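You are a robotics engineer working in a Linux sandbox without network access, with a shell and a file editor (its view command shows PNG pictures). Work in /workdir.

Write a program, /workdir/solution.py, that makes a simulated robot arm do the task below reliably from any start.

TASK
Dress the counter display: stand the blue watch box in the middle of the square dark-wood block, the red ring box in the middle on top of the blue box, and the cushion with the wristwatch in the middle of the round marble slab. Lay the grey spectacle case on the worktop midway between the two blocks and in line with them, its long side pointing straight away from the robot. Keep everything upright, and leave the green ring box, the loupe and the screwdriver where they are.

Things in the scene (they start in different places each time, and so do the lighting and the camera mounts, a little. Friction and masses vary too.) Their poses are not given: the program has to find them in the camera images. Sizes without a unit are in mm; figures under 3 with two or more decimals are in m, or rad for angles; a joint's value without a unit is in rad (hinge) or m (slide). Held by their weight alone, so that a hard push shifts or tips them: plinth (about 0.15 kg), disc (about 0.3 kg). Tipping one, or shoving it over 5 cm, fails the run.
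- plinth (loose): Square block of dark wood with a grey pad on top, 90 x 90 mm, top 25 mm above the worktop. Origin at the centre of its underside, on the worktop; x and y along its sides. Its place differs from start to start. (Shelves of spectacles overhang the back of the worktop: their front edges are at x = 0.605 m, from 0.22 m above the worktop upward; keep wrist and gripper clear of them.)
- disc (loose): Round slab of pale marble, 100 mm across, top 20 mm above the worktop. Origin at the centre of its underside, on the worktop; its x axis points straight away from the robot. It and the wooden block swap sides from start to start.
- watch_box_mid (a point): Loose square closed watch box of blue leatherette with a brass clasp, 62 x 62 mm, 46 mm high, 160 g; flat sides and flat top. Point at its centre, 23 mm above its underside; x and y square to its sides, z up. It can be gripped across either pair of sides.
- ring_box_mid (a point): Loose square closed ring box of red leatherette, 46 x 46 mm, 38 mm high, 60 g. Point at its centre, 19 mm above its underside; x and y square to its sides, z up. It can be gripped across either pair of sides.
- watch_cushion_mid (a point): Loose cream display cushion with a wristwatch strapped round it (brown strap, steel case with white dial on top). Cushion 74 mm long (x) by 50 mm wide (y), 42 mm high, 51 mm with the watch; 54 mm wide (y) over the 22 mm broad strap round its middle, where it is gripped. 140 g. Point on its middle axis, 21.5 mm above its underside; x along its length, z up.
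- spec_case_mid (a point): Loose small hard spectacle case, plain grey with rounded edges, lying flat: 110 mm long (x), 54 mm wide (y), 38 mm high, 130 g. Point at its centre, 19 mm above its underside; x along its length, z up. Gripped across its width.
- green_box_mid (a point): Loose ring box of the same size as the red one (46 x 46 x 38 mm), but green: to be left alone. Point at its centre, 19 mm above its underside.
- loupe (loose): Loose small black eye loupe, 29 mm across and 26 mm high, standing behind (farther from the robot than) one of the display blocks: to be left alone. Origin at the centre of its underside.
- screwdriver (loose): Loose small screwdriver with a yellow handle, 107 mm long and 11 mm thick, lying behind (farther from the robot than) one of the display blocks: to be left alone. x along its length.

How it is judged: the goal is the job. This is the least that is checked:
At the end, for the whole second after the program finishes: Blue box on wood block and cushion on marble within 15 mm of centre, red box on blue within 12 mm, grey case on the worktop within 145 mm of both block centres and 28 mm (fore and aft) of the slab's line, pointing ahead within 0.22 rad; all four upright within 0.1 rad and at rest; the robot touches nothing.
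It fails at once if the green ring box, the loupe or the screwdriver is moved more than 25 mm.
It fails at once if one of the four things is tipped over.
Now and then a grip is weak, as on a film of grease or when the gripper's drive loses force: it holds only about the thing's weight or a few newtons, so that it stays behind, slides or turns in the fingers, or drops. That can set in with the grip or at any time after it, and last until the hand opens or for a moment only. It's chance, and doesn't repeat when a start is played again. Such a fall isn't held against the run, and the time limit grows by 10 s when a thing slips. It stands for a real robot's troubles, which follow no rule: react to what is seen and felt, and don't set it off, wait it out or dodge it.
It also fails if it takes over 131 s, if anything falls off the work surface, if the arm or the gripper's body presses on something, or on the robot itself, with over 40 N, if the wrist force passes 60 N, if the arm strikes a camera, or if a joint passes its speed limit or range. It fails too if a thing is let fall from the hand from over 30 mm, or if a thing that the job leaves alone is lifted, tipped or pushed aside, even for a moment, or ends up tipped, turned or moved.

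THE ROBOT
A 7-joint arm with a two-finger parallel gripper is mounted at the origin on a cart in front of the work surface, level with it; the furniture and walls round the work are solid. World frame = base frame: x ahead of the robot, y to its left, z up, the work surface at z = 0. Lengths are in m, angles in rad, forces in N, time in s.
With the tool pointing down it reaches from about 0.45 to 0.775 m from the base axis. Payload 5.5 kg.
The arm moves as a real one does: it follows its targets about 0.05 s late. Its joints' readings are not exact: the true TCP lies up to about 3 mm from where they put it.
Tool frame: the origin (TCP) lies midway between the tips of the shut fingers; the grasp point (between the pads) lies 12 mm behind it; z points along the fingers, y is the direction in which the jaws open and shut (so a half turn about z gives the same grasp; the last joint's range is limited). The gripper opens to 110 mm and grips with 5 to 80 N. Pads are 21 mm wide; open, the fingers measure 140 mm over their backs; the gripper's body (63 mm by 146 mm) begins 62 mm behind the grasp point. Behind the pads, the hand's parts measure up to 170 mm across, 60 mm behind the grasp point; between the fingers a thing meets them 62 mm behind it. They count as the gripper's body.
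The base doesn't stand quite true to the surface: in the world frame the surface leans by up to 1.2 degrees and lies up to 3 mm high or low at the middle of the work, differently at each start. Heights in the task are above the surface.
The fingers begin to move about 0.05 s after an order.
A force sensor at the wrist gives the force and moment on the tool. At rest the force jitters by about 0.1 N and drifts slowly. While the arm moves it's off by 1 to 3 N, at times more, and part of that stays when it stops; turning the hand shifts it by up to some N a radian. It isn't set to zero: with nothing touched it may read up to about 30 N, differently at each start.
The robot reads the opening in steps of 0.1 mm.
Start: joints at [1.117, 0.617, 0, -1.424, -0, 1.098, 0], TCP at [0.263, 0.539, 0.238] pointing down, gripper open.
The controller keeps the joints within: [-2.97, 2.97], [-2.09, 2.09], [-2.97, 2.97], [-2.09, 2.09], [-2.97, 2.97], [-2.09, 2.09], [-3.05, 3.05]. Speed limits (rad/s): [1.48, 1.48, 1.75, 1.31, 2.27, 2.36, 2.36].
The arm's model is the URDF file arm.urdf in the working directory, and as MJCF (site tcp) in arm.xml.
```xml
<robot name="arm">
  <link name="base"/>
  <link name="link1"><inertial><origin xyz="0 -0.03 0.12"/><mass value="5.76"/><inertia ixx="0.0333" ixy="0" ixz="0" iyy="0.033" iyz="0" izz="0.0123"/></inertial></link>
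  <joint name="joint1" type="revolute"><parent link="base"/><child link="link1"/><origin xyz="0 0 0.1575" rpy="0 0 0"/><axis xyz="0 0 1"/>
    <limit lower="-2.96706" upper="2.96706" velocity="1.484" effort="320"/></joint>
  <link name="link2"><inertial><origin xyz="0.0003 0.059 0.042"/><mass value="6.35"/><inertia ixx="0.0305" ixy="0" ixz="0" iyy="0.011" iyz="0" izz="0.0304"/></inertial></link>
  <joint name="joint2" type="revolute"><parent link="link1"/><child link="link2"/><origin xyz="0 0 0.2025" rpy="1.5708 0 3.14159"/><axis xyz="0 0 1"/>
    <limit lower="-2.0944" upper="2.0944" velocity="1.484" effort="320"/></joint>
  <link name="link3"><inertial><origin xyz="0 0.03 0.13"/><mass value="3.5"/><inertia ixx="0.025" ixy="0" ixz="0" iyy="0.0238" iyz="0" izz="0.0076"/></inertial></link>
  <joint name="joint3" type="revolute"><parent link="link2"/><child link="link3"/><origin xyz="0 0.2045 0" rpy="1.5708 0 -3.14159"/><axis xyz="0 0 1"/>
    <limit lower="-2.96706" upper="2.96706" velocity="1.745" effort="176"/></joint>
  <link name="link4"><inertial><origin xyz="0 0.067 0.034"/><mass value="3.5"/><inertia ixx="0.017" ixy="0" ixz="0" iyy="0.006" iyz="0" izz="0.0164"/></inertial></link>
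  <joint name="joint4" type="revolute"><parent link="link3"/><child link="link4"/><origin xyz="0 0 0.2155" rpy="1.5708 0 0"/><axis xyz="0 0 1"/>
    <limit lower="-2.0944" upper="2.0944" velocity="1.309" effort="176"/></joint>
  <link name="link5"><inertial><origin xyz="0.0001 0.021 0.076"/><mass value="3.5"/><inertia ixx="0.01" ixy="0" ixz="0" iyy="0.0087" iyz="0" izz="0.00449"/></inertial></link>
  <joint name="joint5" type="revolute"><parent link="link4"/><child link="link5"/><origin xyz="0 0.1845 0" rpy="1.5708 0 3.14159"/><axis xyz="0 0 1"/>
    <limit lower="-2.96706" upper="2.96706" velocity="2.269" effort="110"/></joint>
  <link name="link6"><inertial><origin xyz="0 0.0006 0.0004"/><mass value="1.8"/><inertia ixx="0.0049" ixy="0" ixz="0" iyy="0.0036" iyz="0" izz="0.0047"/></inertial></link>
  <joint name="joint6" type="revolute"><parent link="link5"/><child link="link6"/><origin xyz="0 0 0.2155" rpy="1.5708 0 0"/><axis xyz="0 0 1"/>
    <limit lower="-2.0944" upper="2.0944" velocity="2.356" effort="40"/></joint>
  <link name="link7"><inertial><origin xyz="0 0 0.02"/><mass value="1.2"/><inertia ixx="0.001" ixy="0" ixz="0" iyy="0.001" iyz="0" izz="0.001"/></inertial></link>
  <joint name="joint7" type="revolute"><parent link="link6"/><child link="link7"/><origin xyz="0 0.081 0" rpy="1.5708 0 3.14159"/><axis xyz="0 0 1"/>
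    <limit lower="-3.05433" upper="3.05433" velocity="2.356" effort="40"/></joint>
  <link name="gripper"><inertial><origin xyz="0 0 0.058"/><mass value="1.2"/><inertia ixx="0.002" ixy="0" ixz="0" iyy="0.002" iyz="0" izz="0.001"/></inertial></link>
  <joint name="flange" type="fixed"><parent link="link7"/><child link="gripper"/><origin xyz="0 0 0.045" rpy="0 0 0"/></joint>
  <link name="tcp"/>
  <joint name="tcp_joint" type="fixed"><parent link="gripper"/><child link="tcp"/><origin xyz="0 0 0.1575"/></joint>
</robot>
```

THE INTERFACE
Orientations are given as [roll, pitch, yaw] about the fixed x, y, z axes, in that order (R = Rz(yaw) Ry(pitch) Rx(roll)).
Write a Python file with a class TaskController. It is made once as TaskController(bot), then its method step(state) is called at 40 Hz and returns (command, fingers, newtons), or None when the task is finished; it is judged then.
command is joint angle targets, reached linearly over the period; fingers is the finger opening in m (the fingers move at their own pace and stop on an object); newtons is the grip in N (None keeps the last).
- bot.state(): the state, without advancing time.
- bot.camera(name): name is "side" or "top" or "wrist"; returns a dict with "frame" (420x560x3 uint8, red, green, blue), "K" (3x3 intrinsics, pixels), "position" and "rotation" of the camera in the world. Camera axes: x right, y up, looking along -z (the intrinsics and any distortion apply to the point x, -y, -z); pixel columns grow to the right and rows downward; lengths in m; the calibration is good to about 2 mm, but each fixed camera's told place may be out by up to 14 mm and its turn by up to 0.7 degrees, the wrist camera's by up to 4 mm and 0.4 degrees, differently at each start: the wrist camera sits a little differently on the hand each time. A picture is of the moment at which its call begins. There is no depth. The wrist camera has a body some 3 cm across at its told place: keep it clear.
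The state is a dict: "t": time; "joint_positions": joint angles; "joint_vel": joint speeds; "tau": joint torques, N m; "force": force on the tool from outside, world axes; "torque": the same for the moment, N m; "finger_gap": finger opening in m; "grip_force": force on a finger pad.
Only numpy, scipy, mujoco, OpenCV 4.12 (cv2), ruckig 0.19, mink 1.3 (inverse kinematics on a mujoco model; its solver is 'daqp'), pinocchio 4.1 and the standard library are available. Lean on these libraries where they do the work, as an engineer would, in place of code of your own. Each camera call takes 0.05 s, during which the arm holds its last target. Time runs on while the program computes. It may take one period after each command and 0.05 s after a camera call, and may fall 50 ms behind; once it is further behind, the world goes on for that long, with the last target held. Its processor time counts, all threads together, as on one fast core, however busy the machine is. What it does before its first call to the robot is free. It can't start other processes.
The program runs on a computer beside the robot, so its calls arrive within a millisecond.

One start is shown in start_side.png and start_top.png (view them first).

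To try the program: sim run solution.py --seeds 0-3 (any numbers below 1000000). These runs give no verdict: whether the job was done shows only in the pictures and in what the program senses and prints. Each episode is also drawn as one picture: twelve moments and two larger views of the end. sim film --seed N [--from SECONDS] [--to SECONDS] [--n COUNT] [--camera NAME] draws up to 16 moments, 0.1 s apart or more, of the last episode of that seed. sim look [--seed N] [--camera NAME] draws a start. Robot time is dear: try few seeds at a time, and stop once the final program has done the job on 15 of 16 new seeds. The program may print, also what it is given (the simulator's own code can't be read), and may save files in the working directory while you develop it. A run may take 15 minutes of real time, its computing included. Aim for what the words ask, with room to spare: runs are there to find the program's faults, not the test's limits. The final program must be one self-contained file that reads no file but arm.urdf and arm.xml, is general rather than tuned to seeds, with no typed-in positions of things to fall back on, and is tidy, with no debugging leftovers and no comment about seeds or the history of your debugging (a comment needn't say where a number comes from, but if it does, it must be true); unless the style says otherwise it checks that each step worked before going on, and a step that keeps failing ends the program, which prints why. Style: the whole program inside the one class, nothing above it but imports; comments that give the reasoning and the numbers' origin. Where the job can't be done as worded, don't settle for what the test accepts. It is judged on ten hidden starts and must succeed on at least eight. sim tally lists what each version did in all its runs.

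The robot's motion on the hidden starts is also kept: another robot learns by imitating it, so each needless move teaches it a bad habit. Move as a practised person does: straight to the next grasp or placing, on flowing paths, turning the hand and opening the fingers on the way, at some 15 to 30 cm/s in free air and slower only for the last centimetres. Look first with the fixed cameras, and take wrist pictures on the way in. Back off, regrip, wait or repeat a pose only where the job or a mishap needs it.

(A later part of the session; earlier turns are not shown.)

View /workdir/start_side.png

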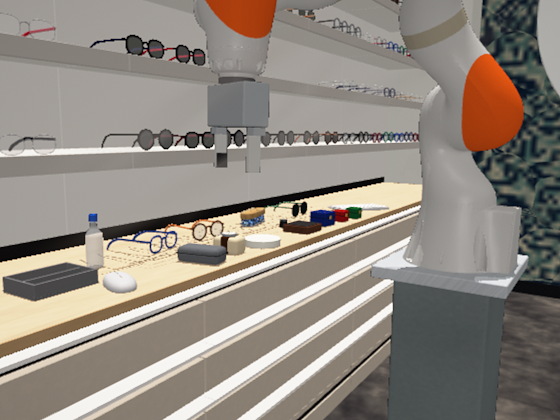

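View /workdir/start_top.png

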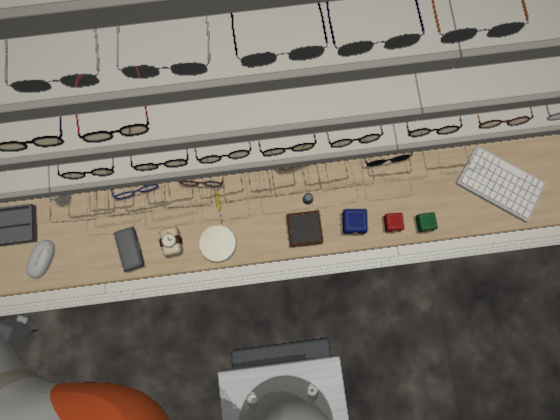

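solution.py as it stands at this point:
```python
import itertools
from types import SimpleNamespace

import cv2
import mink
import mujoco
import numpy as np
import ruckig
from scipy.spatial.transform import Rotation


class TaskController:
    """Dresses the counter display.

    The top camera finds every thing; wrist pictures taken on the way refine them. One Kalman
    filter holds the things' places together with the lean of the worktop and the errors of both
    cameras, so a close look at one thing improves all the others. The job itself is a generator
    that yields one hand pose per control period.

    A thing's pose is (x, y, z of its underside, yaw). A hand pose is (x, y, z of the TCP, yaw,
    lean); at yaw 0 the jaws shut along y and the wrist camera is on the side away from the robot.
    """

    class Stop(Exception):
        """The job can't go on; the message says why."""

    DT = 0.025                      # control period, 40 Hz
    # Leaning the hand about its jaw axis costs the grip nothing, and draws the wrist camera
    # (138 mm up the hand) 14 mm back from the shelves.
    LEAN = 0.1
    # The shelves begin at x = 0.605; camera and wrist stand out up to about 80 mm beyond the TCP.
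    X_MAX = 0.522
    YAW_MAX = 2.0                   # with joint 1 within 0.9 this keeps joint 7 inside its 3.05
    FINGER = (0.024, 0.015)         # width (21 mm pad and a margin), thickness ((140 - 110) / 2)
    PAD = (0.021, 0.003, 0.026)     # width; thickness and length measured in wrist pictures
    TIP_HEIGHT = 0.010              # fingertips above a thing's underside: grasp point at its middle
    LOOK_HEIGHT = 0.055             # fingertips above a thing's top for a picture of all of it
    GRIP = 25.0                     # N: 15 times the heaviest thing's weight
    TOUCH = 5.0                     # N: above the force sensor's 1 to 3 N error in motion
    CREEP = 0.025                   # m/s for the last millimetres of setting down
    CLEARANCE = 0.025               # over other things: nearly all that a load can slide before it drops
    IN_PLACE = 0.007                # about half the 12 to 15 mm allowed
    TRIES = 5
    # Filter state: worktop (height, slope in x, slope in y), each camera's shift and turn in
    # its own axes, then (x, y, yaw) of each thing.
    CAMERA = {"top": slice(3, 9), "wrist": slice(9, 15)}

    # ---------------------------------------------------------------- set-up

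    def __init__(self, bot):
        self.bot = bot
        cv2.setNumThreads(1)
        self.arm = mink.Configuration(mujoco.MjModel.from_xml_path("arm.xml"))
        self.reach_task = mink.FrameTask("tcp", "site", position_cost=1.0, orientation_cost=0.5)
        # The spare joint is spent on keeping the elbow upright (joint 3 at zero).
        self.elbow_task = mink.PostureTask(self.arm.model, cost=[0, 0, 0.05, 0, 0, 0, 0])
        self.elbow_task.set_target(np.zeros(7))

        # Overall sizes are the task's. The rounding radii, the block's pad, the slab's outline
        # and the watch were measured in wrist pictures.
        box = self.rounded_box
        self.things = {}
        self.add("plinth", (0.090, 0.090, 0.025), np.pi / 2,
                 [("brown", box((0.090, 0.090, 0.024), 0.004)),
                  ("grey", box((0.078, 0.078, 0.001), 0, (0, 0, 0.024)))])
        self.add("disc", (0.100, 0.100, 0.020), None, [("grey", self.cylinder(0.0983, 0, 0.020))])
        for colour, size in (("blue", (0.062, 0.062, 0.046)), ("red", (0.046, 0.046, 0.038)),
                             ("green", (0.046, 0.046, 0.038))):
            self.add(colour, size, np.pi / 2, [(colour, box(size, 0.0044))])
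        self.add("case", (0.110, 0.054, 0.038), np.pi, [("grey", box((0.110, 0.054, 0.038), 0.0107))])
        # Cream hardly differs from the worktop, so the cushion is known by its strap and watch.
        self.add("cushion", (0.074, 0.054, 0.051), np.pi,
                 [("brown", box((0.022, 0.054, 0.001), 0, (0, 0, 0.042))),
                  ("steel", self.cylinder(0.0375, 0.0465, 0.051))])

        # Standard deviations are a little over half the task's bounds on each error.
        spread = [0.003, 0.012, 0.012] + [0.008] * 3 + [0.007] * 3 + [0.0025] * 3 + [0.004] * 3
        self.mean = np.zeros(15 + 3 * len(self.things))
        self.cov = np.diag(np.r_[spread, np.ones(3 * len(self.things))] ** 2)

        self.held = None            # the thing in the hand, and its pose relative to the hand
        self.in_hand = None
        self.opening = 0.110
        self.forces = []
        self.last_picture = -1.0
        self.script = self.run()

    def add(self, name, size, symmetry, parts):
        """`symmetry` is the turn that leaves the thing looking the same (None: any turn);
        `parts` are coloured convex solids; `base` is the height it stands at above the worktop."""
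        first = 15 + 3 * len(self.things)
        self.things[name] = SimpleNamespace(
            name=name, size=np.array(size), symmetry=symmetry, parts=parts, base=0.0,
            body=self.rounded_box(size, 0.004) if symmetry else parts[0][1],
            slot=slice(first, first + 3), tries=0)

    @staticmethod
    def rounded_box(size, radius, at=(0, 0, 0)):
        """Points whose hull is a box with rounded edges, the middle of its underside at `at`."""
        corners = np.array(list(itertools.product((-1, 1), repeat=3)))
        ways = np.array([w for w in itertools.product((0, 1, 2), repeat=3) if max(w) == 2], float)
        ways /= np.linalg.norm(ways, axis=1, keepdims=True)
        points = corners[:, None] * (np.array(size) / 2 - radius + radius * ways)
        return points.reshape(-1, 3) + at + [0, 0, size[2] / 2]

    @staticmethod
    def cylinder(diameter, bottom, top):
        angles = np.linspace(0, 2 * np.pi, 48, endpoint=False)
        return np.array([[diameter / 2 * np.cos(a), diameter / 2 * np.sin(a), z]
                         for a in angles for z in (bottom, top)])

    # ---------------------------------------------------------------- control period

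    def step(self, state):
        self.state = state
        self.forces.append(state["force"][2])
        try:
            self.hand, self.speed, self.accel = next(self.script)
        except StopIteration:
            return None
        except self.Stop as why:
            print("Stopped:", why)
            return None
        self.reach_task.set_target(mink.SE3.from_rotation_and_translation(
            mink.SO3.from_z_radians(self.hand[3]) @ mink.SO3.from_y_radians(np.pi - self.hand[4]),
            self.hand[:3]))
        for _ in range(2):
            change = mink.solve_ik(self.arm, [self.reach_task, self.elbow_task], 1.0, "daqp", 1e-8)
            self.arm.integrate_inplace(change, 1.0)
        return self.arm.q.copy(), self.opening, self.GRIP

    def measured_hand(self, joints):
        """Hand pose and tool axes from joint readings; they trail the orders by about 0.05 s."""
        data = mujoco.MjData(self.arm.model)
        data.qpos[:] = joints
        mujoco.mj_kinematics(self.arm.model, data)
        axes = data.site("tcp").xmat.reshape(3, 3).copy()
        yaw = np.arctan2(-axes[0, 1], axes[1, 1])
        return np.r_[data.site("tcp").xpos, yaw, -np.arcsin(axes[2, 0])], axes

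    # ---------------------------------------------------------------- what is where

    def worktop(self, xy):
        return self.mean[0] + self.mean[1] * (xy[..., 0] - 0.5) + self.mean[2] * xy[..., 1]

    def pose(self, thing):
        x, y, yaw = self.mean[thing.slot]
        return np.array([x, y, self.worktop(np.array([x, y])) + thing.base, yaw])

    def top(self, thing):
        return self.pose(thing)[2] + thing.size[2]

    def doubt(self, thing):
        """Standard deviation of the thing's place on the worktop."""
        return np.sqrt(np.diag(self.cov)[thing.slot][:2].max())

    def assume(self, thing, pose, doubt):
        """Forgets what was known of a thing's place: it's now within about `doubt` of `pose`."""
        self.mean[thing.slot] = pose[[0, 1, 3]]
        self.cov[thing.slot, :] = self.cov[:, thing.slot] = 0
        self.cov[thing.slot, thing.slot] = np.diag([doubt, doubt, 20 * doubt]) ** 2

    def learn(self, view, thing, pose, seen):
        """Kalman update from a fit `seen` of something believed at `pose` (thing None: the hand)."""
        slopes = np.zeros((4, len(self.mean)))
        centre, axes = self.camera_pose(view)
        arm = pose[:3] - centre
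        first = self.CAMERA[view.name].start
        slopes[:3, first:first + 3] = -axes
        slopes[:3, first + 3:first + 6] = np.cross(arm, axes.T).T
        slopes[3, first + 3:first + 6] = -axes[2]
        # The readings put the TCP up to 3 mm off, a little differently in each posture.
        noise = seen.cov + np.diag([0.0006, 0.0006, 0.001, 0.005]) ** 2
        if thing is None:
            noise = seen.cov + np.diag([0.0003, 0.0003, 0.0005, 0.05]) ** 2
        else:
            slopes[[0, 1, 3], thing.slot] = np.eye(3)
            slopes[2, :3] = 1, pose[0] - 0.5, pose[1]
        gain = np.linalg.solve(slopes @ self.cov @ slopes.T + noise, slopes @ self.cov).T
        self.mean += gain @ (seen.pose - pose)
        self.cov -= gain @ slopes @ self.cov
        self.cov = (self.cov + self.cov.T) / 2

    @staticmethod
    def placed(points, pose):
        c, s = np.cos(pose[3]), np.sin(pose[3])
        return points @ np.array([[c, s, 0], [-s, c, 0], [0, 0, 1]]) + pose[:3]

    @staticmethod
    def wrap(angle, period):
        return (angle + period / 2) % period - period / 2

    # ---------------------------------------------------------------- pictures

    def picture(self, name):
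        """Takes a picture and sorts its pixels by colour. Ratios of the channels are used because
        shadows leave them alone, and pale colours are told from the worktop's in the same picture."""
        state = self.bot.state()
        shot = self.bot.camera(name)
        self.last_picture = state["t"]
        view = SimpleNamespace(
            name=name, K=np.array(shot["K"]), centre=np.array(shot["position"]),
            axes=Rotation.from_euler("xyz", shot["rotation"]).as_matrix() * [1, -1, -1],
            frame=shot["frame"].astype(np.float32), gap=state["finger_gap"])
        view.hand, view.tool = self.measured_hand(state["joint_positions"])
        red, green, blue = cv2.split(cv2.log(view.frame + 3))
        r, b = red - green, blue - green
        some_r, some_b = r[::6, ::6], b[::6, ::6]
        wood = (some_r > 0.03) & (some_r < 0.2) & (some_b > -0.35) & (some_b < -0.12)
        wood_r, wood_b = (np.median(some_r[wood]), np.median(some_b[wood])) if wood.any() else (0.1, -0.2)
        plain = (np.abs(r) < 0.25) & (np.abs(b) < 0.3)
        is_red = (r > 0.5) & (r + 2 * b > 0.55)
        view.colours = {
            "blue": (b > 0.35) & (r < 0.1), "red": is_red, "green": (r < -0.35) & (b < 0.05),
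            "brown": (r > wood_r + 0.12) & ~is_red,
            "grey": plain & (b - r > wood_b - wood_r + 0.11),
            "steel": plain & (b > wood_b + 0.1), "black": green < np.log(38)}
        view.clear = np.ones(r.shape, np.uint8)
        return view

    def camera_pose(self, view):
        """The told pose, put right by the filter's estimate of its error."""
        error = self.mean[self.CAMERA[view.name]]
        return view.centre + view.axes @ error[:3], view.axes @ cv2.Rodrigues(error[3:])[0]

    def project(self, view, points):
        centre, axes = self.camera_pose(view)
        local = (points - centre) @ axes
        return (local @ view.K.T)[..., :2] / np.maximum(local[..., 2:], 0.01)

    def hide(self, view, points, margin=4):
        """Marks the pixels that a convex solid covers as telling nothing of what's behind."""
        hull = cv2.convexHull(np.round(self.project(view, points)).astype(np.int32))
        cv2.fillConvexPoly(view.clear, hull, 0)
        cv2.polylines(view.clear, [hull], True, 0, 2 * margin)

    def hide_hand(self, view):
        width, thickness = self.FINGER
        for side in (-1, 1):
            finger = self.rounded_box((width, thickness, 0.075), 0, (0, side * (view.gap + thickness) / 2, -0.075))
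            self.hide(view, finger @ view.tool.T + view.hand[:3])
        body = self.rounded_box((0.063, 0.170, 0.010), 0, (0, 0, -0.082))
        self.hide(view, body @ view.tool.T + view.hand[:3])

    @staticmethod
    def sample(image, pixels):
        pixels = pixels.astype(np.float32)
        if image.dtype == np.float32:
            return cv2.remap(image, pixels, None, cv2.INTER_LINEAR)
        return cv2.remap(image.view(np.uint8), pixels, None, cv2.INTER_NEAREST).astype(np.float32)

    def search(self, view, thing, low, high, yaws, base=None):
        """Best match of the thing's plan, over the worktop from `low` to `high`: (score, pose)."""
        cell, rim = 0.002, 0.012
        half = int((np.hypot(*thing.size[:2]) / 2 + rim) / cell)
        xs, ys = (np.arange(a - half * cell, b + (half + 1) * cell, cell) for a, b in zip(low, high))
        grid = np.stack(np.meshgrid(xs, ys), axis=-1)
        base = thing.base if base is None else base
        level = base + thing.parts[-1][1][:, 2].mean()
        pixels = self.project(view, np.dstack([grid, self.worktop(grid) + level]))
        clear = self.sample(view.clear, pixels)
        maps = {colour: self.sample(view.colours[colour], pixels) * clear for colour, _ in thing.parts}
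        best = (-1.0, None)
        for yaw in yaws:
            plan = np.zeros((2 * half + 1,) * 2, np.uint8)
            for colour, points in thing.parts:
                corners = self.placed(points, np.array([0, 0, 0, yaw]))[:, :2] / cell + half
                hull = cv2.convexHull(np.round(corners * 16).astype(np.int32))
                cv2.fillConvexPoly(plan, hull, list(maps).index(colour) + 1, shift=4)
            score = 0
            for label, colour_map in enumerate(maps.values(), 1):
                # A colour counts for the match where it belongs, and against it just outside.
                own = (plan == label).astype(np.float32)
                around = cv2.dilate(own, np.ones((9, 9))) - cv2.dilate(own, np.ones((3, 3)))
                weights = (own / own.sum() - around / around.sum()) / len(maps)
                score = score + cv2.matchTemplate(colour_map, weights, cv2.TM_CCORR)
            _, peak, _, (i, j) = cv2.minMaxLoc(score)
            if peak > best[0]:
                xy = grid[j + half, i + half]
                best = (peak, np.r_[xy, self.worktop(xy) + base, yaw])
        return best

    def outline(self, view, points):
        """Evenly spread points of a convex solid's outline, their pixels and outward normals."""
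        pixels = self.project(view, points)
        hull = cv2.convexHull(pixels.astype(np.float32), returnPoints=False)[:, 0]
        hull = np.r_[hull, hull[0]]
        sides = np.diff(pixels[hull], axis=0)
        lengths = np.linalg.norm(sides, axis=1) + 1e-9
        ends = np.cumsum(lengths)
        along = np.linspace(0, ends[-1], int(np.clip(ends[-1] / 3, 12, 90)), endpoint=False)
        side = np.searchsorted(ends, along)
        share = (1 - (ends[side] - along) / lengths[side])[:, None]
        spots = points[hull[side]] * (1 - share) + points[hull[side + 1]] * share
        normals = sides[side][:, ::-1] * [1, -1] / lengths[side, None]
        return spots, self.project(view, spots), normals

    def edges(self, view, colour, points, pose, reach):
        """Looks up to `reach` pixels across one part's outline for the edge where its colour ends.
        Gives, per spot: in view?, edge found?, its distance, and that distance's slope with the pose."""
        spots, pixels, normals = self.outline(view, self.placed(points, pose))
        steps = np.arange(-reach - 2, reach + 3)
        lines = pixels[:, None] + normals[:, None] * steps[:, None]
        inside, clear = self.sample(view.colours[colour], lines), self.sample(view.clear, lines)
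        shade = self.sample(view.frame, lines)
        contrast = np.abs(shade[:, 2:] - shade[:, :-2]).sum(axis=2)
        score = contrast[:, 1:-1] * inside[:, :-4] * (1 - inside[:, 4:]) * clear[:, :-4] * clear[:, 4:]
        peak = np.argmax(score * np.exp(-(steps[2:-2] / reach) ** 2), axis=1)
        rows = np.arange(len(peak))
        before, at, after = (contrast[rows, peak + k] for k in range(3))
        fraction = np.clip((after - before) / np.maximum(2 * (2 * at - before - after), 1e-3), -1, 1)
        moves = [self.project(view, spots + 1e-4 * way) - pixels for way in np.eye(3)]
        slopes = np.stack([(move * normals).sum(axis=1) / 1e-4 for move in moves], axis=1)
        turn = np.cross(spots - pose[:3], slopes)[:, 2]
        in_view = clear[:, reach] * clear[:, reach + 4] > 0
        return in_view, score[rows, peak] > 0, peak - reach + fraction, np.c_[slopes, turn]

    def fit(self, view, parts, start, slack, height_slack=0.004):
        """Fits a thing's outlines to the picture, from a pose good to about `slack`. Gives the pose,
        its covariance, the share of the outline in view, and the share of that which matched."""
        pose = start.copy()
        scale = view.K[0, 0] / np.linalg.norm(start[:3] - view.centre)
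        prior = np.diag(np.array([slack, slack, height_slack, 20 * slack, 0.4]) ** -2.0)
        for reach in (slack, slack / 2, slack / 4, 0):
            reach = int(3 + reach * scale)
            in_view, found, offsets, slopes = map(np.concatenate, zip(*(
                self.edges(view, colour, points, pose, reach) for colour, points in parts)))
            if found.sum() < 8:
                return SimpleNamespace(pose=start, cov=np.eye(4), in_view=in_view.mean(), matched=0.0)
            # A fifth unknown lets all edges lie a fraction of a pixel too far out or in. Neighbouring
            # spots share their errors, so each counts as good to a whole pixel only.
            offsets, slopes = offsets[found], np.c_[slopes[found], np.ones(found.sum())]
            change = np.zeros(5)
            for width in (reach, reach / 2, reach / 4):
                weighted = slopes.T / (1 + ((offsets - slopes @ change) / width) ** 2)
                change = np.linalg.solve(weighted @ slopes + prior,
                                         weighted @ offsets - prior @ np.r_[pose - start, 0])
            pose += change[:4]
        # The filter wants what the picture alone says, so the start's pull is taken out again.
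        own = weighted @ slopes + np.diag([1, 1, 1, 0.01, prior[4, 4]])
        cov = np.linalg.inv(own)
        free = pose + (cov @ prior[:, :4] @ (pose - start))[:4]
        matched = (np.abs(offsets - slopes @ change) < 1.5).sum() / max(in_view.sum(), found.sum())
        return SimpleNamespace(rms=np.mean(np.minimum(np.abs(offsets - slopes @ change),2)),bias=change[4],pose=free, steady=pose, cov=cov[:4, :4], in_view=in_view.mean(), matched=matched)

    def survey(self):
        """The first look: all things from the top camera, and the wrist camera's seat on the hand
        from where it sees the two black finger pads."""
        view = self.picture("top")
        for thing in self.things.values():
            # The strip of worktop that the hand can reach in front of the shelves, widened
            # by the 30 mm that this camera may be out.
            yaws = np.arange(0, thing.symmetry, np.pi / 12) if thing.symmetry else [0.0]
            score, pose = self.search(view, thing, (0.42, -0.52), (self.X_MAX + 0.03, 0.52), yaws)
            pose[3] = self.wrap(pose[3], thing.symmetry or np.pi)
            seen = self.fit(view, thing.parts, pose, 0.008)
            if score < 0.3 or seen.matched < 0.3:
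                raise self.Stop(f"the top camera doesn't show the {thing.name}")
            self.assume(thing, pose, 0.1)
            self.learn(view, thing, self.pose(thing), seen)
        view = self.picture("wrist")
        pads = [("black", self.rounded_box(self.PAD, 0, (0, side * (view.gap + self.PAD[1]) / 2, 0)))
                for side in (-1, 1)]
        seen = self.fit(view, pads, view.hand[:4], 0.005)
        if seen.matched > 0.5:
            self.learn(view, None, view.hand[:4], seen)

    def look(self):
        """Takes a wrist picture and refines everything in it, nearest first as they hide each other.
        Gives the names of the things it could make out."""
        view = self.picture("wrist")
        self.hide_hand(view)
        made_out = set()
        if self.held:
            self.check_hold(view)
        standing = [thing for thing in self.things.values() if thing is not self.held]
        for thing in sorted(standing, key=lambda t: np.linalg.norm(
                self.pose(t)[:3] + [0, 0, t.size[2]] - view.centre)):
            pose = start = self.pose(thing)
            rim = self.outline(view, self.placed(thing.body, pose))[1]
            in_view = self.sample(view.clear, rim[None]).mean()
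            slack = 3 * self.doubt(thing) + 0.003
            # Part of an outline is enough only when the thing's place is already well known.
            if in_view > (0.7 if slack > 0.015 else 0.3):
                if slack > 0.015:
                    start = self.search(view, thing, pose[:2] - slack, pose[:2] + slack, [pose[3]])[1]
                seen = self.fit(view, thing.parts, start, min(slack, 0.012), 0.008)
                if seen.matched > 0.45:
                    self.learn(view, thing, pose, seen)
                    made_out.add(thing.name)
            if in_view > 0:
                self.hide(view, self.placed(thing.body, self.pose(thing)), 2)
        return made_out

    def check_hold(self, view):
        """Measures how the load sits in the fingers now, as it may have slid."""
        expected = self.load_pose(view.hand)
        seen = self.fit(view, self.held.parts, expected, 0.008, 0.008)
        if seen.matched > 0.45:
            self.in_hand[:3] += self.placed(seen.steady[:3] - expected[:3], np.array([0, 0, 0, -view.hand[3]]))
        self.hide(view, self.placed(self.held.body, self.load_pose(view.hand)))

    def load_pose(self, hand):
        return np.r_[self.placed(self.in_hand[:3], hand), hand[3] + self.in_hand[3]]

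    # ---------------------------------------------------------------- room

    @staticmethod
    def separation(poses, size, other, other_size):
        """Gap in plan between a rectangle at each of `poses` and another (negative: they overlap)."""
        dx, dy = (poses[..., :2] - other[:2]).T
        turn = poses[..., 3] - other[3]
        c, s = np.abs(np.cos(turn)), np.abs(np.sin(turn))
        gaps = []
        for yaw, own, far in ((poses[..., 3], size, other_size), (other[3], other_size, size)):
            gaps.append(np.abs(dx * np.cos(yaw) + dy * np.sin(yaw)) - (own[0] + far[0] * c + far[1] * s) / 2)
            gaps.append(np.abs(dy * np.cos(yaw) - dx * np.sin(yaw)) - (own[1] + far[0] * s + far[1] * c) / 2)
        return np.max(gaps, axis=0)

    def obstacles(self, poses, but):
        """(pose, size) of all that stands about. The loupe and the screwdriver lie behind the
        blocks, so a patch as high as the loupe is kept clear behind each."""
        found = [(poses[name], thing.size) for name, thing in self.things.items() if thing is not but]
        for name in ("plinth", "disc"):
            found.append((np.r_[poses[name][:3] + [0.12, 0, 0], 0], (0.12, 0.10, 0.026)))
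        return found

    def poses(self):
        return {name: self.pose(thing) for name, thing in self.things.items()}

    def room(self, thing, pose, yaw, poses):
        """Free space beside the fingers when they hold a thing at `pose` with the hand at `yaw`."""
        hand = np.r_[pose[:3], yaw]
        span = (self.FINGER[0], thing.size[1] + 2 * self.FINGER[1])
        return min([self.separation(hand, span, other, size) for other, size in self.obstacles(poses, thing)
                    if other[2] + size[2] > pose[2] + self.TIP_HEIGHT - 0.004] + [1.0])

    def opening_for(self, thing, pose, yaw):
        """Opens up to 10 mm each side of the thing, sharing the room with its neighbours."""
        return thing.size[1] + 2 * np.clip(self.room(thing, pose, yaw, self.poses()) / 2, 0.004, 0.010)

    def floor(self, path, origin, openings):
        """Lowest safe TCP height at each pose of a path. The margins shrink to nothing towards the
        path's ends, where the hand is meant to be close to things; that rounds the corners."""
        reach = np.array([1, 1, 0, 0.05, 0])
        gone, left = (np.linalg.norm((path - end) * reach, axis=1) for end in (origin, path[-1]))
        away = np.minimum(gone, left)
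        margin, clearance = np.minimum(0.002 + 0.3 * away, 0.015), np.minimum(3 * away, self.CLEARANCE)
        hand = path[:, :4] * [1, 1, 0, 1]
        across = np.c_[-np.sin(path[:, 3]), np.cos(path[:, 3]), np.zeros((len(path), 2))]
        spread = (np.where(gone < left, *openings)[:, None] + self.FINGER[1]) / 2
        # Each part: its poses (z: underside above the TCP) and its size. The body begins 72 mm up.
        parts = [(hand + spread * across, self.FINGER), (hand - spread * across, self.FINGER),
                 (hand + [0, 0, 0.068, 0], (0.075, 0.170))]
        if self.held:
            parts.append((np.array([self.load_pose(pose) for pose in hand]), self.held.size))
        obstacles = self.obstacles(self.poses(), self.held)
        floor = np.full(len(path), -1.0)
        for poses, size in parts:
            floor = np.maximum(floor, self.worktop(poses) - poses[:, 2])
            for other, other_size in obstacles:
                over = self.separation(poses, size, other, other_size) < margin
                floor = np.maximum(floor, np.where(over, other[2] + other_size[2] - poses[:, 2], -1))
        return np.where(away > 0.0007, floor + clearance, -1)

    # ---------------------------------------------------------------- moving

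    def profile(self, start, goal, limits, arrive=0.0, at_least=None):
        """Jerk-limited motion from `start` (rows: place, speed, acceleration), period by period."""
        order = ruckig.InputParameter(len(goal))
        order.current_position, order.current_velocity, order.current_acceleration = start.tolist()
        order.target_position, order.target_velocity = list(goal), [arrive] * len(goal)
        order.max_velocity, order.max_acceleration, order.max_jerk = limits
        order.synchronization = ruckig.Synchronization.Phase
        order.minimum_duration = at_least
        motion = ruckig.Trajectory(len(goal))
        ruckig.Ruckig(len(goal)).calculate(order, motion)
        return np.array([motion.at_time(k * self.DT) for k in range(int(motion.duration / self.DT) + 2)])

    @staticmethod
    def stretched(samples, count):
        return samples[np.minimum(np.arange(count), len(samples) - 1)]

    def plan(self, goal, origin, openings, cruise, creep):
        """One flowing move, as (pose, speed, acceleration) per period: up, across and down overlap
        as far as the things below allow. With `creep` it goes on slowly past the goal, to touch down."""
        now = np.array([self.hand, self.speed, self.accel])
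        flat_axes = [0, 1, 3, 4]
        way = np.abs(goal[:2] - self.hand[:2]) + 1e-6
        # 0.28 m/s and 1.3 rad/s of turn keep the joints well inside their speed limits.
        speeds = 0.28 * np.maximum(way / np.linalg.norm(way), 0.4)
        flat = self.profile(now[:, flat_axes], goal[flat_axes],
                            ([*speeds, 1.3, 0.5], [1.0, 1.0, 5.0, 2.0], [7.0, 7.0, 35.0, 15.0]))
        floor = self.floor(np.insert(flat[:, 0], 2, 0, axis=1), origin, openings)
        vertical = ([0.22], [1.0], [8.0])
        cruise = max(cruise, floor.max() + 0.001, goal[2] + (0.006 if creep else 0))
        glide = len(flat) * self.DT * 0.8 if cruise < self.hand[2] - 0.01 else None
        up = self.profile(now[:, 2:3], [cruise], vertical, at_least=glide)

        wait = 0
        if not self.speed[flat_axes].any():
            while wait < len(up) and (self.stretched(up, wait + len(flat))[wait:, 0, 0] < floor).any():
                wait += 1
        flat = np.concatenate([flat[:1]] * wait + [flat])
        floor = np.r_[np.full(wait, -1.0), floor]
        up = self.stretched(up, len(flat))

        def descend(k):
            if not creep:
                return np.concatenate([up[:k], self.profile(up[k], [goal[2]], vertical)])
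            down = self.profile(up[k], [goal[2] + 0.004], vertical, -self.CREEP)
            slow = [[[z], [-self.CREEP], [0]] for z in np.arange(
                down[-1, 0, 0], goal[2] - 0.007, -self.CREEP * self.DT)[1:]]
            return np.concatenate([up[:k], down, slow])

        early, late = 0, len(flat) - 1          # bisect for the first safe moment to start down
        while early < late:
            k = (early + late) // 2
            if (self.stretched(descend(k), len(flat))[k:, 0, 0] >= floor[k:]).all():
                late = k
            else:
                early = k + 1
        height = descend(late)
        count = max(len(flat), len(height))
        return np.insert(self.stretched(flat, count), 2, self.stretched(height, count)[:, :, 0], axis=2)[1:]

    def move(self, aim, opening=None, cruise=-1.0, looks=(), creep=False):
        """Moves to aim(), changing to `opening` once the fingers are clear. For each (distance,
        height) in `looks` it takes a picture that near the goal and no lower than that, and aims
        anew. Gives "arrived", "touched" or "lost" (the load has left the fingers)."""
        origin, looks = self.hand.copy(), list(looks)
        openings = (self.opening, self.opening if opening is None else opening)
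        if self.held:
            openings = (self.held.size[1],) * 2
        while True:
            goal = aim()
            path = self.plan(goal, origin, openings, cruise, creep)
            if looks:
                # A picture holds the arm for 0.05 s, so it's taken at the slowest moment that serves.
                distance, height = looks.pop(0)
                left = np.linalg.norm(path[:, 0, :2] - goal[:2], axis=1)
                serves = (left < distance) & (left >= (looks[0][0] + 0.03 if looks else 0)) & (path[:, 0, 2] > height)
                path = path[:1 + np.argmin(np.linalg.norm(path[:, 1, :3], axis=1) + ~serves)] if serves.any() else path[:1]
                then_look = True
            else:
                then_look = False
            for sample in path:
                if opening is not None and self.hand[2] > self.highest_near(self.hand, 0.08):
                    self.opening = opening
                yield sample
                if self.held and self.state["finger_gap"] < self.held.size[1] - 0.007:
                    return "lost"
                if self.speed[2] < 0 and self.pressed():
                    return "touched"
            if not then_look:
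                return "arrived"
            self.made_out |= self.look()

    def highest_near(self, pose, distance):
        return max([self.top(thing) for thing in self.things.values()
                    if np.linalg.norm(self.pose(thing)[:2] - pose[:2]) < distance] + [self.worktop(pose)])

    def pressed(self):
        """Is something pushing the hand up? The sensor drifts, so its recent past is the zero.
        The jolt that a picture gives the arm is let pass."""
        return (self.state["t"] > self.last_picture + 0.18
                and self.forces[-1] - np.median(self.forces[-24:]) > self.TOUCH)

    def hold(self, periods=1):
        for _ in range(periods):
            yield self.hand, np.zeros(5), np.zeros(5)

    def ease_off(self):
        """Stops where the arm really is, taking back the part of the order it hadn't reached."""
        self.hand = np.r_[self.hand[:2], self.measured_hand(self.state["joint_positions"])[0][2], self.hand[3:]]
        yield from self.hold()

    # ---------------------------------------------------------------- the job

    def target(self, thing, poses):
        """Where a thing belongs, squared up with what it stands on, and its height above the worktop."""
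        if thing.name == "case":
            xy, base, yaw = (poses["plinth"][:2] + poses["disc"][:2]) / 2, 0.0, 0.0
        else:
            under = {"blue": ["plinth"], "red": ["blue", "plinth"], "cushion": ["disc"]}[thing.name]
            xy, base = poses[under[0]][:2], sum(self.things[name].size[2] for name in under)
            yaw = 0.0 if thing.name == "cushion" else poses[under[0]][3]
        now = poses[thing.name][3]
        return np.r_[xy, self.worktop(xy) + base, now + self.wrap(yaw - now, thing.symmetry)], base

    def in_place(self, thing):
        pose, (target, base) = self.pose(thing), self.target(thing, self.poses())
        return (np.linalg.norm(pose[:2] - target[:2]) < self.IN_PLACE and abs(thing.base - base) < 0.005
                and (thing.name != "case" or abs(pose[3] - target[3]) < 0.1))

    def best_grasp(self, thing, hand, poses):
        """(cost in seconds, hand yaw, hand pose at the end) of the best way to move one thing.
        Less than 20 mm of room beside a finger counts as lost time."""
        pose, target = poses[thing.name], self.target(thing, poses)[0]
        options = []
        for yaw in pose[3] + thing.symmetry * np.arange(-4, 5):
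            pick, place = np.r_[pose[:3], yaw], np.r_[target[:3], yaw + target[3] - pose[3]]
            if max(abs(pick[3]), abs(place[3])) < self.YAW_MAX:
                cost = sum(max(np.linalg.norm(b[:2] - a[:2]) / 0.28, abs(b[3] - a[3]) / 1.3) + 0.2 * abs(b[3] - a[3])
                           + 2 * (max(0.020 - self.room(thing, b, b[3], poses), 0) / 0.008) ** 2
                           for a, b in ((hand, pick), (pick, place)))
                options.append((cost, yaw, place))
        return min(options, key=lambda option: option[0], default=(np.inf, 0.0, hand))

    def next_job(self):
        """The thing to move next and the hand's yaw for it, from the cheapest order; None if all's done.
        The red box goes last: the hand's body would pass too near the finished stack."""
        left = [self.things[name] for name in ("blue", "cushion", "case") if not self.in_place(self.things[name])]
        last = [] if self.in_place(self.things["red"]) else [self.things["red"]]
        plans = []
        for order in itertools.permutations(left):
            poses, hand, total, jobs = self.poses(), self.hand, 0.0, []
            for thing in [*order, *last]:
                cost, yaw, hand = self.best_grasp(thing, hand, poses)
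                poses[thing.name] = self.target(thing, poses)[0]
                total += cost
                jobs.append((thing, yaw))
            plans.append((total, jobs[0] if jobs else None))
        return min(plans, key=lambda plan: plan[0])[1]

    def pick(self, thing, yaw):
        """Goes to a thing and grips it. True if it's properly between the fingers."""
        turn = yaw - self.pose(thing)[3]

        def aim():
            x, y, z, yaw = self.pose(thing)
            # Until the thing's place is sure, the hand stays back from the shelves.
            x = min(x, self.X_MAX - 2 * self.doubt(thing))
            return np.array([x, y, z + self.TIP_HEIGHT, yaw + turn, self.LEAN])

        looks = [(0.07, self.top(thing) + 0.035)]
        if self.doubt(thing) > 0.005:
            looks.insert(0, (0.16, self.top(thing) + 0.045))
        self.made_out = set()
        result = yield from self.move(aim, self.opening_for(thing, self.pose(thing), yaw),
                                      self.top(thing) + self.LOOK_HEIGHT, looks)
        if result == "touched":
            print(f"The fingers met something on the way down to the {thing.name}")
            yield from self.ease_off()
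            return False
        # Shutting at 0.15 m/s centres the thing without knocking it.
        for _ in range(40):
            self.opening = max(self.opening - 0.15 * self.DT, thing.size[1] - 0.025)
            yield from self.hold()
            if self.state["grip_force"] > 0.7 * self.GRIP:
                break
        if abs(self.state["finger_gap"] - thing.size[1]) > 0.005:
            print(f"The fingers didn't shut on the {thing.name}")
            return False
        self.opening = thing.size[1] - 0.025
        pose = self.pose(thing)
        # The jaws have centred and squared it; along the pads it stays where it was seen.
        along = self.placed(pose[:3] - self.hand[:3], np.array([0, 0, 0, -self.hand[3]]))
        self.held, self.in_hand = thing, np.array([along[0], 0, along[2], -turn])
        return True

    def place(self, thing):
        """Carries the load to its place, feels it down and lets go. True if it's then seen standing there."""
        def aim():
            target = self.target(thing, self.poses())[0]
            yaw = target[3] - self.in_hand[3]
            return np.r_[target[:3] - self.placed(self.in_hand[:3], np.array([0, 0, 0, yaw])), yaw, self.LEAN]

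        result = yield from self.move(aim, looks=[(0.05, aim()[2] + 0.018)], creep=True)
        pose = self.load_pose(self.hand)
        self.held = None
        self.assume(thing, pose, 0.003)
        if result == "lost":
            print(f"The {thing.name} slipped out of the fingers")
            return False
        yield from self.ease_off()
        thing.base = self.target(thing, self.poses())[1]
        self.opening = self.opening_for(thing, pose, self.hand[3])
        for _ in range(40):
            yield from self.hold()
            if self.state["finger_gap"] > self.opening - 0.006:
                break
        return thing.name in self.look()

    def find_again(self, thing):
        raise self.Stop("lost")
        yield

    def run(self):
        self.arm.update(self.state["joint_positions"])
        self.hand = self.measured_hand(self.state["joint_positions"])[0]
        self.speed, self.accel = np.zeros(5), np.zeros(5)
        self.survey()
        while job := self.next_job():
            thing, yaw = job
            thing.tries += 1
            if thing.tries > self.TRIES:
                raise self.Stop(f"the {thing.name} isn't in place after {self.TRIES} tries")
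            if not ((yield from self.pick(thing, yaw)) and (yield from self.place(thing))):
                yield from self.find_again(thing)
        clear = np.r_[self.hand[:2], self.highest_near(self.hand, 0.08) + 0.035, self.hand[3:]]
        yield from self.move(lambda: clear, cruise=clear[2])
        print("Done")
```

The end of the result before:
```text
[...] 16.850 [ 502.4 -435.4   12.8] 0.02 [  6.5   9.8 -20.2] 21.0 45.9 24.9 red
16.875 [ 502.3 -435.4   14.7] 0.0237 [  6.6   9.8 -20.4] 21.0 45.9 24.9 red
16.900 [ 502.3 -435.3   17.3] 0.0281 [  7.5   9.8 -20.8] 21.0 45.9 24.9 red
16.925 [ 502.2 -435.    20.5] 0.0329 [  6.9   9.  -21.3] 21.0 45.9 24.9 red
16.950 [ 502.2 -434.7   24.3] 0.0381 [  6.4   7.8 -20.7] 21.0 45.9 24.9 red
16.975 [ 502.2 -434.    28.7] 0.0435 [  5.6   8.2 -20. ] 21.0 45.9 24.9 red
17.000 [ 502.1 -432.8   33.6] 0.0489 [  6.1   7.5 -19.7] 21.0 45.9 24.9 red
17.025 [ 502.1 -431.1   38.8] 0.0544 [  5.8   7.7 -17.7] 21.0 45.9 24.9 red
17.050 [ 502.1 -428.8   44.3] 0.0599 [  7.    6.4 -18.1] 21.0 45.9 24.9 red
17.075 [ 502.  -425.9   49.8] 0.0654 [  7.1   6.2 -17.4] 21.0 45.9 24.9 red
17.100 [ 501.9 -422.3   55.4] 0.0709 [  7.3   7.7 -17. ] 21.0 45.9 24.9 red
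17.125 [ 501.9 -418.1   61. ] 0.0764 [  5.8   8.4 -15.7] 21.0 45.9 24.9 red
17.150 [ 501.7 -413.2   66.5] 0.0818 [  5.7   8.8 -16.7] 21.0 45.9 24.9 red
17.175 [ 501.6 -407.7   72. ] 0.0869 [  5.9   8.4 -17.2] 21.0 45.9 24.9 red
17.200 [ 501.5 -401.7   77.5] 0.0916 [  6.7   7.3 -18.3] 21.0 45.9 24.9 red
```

```bash
cd /workdir; python - <<'E'
s=open('solution.py').read()
def rep(a,b):
    global s
    assert s.count(a)==1,(s.count(a),a); s=s.replace(a,b)
def between(a,b,new):
    global s
    i=s.index(a); j=s.index(b,i); s=s[:i]+new+s[j:]
rep("GRIP = 25.0                     # N: 15 times the heaviest thing's weight","GRIP = 15.0                     # N: ten times the heaviest weight, yet a load that lands early\n                                    # slides in the fingers before the wrist feels 60 N")
rep("CREEP = 0.025                   # m/s for the last millimetres of setting down","CREEP = 0.014                   # m/s to touch down: the arm is stiff, about 90 N per mm")
rep('''        view.clear = np.ones''','''        for colour in ("blue", "red", "green"):     # paint over the boxes' gold lines, seams and hinges
            view.colours[colour] = cv2.morphologyEx(view.colours[colour].view(np.uint8), cv2.MORPH_CLOSE, np.ones((9, 9)))
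        view.clear = np.ones''')
between('    def learn(','    @staticmethod\n    def placed','''    def learn(self, view, thing, pose, seen):
        """Kalman update from a fit `seen` of something believed at `pose` (thing None: the hand).
        A fit that is more than 5 standard deviations from the belief is refused."""
        slopes = np.zeros((4, len(self.mean)))
        centre, axes = self.camera_pose(view)
        sight = pose[:3] - centre
        first = self.CAMERA[view.name].start
        slopes[:3, first:first + 3] = -axes
        slopes[:3, first + 3:first + 6] = np.cross(sight, axes.T).T
        slopes[3, first + 3:first + 6] = -axes[2]
        if thing is None:
            noise = seen.cov + np.diag([0.0003, 0.0003, 0.0005, 0.05]) ** 2
        else:
            slopes[[0, 1, 3], thing.slot] = np.eye(3)
            slopes[2, :3] = 1, pose[0] - 0.5, pose[1]
            # The readings misplace the hand a little differently in each posture, and distance,
            # being judged from a thing's size, shares the errors of its model.
            ray = np.r_[0.0015 * sight / np.linalg.norm(sight), 0]
            noise = seen.cov + np.diag([0.0007, 0.0007, 0.0007, 0.01]) ** 2 + np.outer(ray, ray)
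        surprise, spread = seen.pose - pose, slopes @ self.cov @ slopes.T + noise
        if surprise @ np.linalg.solve(spread, surprise) > 25:
            return False
        gain = np.linalg.solve(spread, slopes @ self.cov).T
        self.mean += gain @ surprise
        self.cov -= gain @ slopes @ self.cov
        self.cov = (self.cov + self.cov.T) / 2
        return True

''')
rep('''                    self.learn(view, thing, pose, seen)
                    made_out.add(thing.name)
''','''                    if self.learn(view, thing, pose, seen):
                        made_out.add(thing.name)
                    else:           # it may have been nudged: the next picture decides
                        self.assume(thing, pose, 0.004)
''')
rep('''        if seen.matched > 0.45:
            self.in_hand[:3] += self.placed(seen.steady[:3] - expected[:3], np.array([0, 0, 0, -view.hand[3]]))
''','''        slide = seen.steady[:3] - expected[:3]
        if seen.matched > 0.45 and np.linalg.norm(slide) > 0.004 and slide[2] < 0.002:
            print(f"The {self.held.name} has slid {1000 * np.linalg.norm(slide):.0f} mm in the fingers")
            self.in_hand[:3] += self.placed(slide, np.array([0, 0, 0, -view.hand[3]]))
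''')
rep("return SimpleNamespace(pose=start, cov","return SimpleNamespace(pose=start, steady=start, cov")
rep("rms=np.mean(np.minimum(np.abs(offsets - slopes @ change),2)),bias=change[4],","")
rep("np.minimum(0.002 + 0.3 * away, 0.015)","np.minimum(0.003 + 0.5 * away, 0.018)")
rep("vertical = ([0.22], [1.0], [8.0])","vertical = ([0.18], [0.9], [8.0])")
rep("[1.0, 1.0, 5.0, 2.0], [7.0, 7.0, 35.0, 15.0]","[0.8, 0.8, 4.0, 2.0], [6.0, 6.0, 30.0, 15.0]")
rep("[goal[2] + 0.004], vertical","[goal[2] + 0.003], vertical")
rep("down[-1, 0, 0], goal[2] - 0.007, -self","down[-1, 0, 0], creep, -self")
rep("With `creep` it goes on slowly past the goal, to touch down.","Given a height `creep`, it goes on slowly past the goal\n        to that height, to touch down.")
rep("goal[2] + (0.006 if creep else 0))","goal[2] + (0 if creep is None else 0.005))")
rep("            if not creep:","            if creep is None:")
between('    def move(','    def highest_near','''    def move(self, aim, opening=None, cruise=-1.0, look=None, creep=None):
        """Moves to aim(), changing to `opening` once the fingers are clear. `look` is (thing, height):
        near the goal, no lower than that, it takes a picture and aims anew. Gives "arrived",
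        "touched", "unseen" (that thing wasn't made out) or "lost" (the load has left the fingers)."""
        origin = self.hand.copy()
        openings = (self.held.size[1],) * 2 if self.held else (self.opening, opening or self.opening)
        path = self.plan(aim(), origin, openings, cruise, creep)
        if look:
            # A picture holds the arm for 0.05 s, so it's taken at the slowest moment that serves.
            thing, height = look
            near = np.linalg.norm(path[:, 0, :2] - path[-1, 0, :2], axis=1) < 0.06
            high = path[:, 0, 2] > min(height, path[near, 0, 2].max() - 0.002)
            moment = np.argmin(np.linalg.norm(path[:, 1, :3], axis=1) + ~(near & high))
            if result := (yield from self.follow(path[:moment + 1], opening)):
                return result
            if thing.name not in self.look() and not self.held:
                return "unseen"
            path = self.plan(aim(), origin, openings, cruise, creep)
        return (yield from self.follow(path, opening)) or "arrived"

    def follow(self, path, opening):
        for sample in path:
            if opening and self.hand[2] > self.highest_near(self.hand, 0.08):
                self.opening = opening
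            yield sample
            if self.held and self.state["finger_gap"] < self.held.size[1] - 0.007:
                return "lost"
            if self.speed[2] < 0 and self.pressed():
                return "touched"
        return None

''')
between("        looks = [(0.07",'        if result == "touched":\n            print(f"The fingers met','''        # The first picture may move the goal by 30 mm, so it's taken from higher up.
        look = thing, self.top(thing) + (0.05 if self.doubt(thing) > 0.005 else 0.022)
        result = yield from self.move(aim, self.opening_for(thing, self.pose(thing), yaw),
                                      self.top(thing) + self.LOOK_HEIGHT, look)
        if result == "unseen":
            print(f"The {thing.name} isn't where it was thought to be")
            return False
''')
rep("        result = yield from self.move(aim, looks=[(0.05, aim()[2] + 0.018)], creep=True)","        height = aim()[2]\n        result = yield from self.move(aim, look=(thing, height + 0.018), creep=height - 0.007)")
between("    def find_again(","    def run(",'''    def find_again(self, thing):
        """After a mishap: opens the hand, rises over the spot and looks for the thing afresh,
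        with the wrist camera or else from the top. It may now stand on another thing."""
        spot = self.pose(thing)
        for other in self.things.values():      # a fall may have nudged the neighbours
            if other is not thing and np.linalg.norm(self.pose(other)[:2] - spot[:2]) < 0.13:
                self.assume(other, self.pose(other), 0.003)
        self.opening = max(self.opening, self.opening_for(thing, spot, self.hand[3]))
        above = np.r_[min(spot[0], 0.5), spot[1], self.highest_near(spot, 0.08) + 0.07, self.hand[3], self.LEAN]
        yield from self.move(lambda: above, 0.110)
        for name, reach in (("wrist", 0.12), ("top", 0.5)):
            view = self.picture(name)
            if name == "wrist":
                self.hide_hand(view)
            low, high = (0.42, max(spot[1] - reach, -0.55)), (0.6, min(spot[1] + reach, 0.55))
            yaws = np.arange(0, thing.symmetry, np.pi / 12)
            xy = self.search(view, thing, low, high, yaws, 0.0)[1]
            levels = [0.0] + [other.base + other.size[2] for other in self.things.values() if other is not thing
                              and self.separation(xy, (0.02, 0.02), self.pose(other), other.size) < 0]
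            fits = []
            for level in levels:
                score, pose = self.search(view, thing, xy[:2] - 0.02, xy[:2] + 0.02, yaws, level)
                seen = self.fit(view, thing.parts, pose, 0.008, 0.012)
                fits.append((seen.matched * (score > 0.3), level, seen))
            matched, level, seen = max(fits, key=lambda fit: fit[0] - 10 * abs(
                fit[2].steady[2] - self.worktop(fit[2].steady) - fit[1]))
            if matched > 0.45:
                base = seen.steady[2] - self.worktop(seen.steady)
                thing.base = level if abs(base - level) < 0.006 else max(base, 0.0)
                self.assume(thing, seen.steady, 0.003)
                return
        raise self.Stop(f"the {thing.name} can't be seen standing upright anywhere")

''')
open('solution.py','w').write(s)
E
python mkdev.py; sim run dev.py --seeds 0-3
```

```text
seed 0: ran (22.97 s, 0.05 s of it while the program computed)
  peaks (forces smoothed over 0.04 s; joint_speed as a share of its limit): {'wrist_N': 21.24, 'joint_speed': 0.48}
  printed:
    Done
    d/r_17992182970460.pkl {'blue': ([0.0, -0.0, -0.0, -0.0], 1), 'red': ([0.0, -0.0, -0.0, -22.0], 1), 'cushion': ([0.0, -1.0, -0.0, 9.0], 1), 'case': ([0.0, 0.0, 0.0, -1.0], 1)}
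seed 1: ran (21.75 s, 0.05 s of it while the program computed)
  peaks (forces smoothed over 0.04 s; joint_speed as a share of its limit): {'wrist_N': 20.22, 'joint_speed': 0.42}
  printed:
    Done
    d/r_17992182951563.pkl {'blue': ([-1.0, -0.0, 0.0, 1.0], 1), 'red': ([0.0, 0.0, -0.0, -1.0], 1), 'cushion': ([1.0, 0.0, -0.0, 18.0], 1), 'case': ([-2.0, 1.0, 0.0, -5.0], 1)}
seed 2: ran (24.0 s)
  peaks (forces smoothed over 0.04 s; joint_speed as a share of its limit): {'wrist_N': 18.51, 'joint_speed': 0.43}
  printed:
    The blue slipped out of the fingers
    Done
    d/r_17992183123741.pkl {'blue': ([-0.0, -1.0, -0.0, -1.0], 2), 'red': ([0.0, 0.0, 0.0, -8.0], 1), 'cushion': ([0.0, -1.0, -0.0, 3.0], 1), 'case': ([-2.0, -2.0, -0.0, 5.0], 1)}
seed 3: ran (22.22 s)
  peaks (forces smoothed over 0.04 s; joint_speed as a share of its limit): {'wrist_N': 22.49, 'joint_speed': 0.48}
  printed:
    Done
    d/r_17992182939128.pkl {'blue': ([0.0, 0.0, 0.0, 0.0], 1), 'red': ([0.0, -0.0, -0.0, 2.0], 1), 'cushion': ([1.0, 0.0, -0.0, -5.0], 1), 'case': ([0.0, -0.0, -0.0, 12.0], 1)}
seed 0 drawn, picture: /workdir/pics/film_22_0.png
seed 1 drawn, picture: /workdir/pics/film_22_1.png
seed 2 drawn, picture: /workdir/pics/film_22_2.png
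seed 3 drawn, picture: /workdir/pics/film_22_3.png
4 run
```

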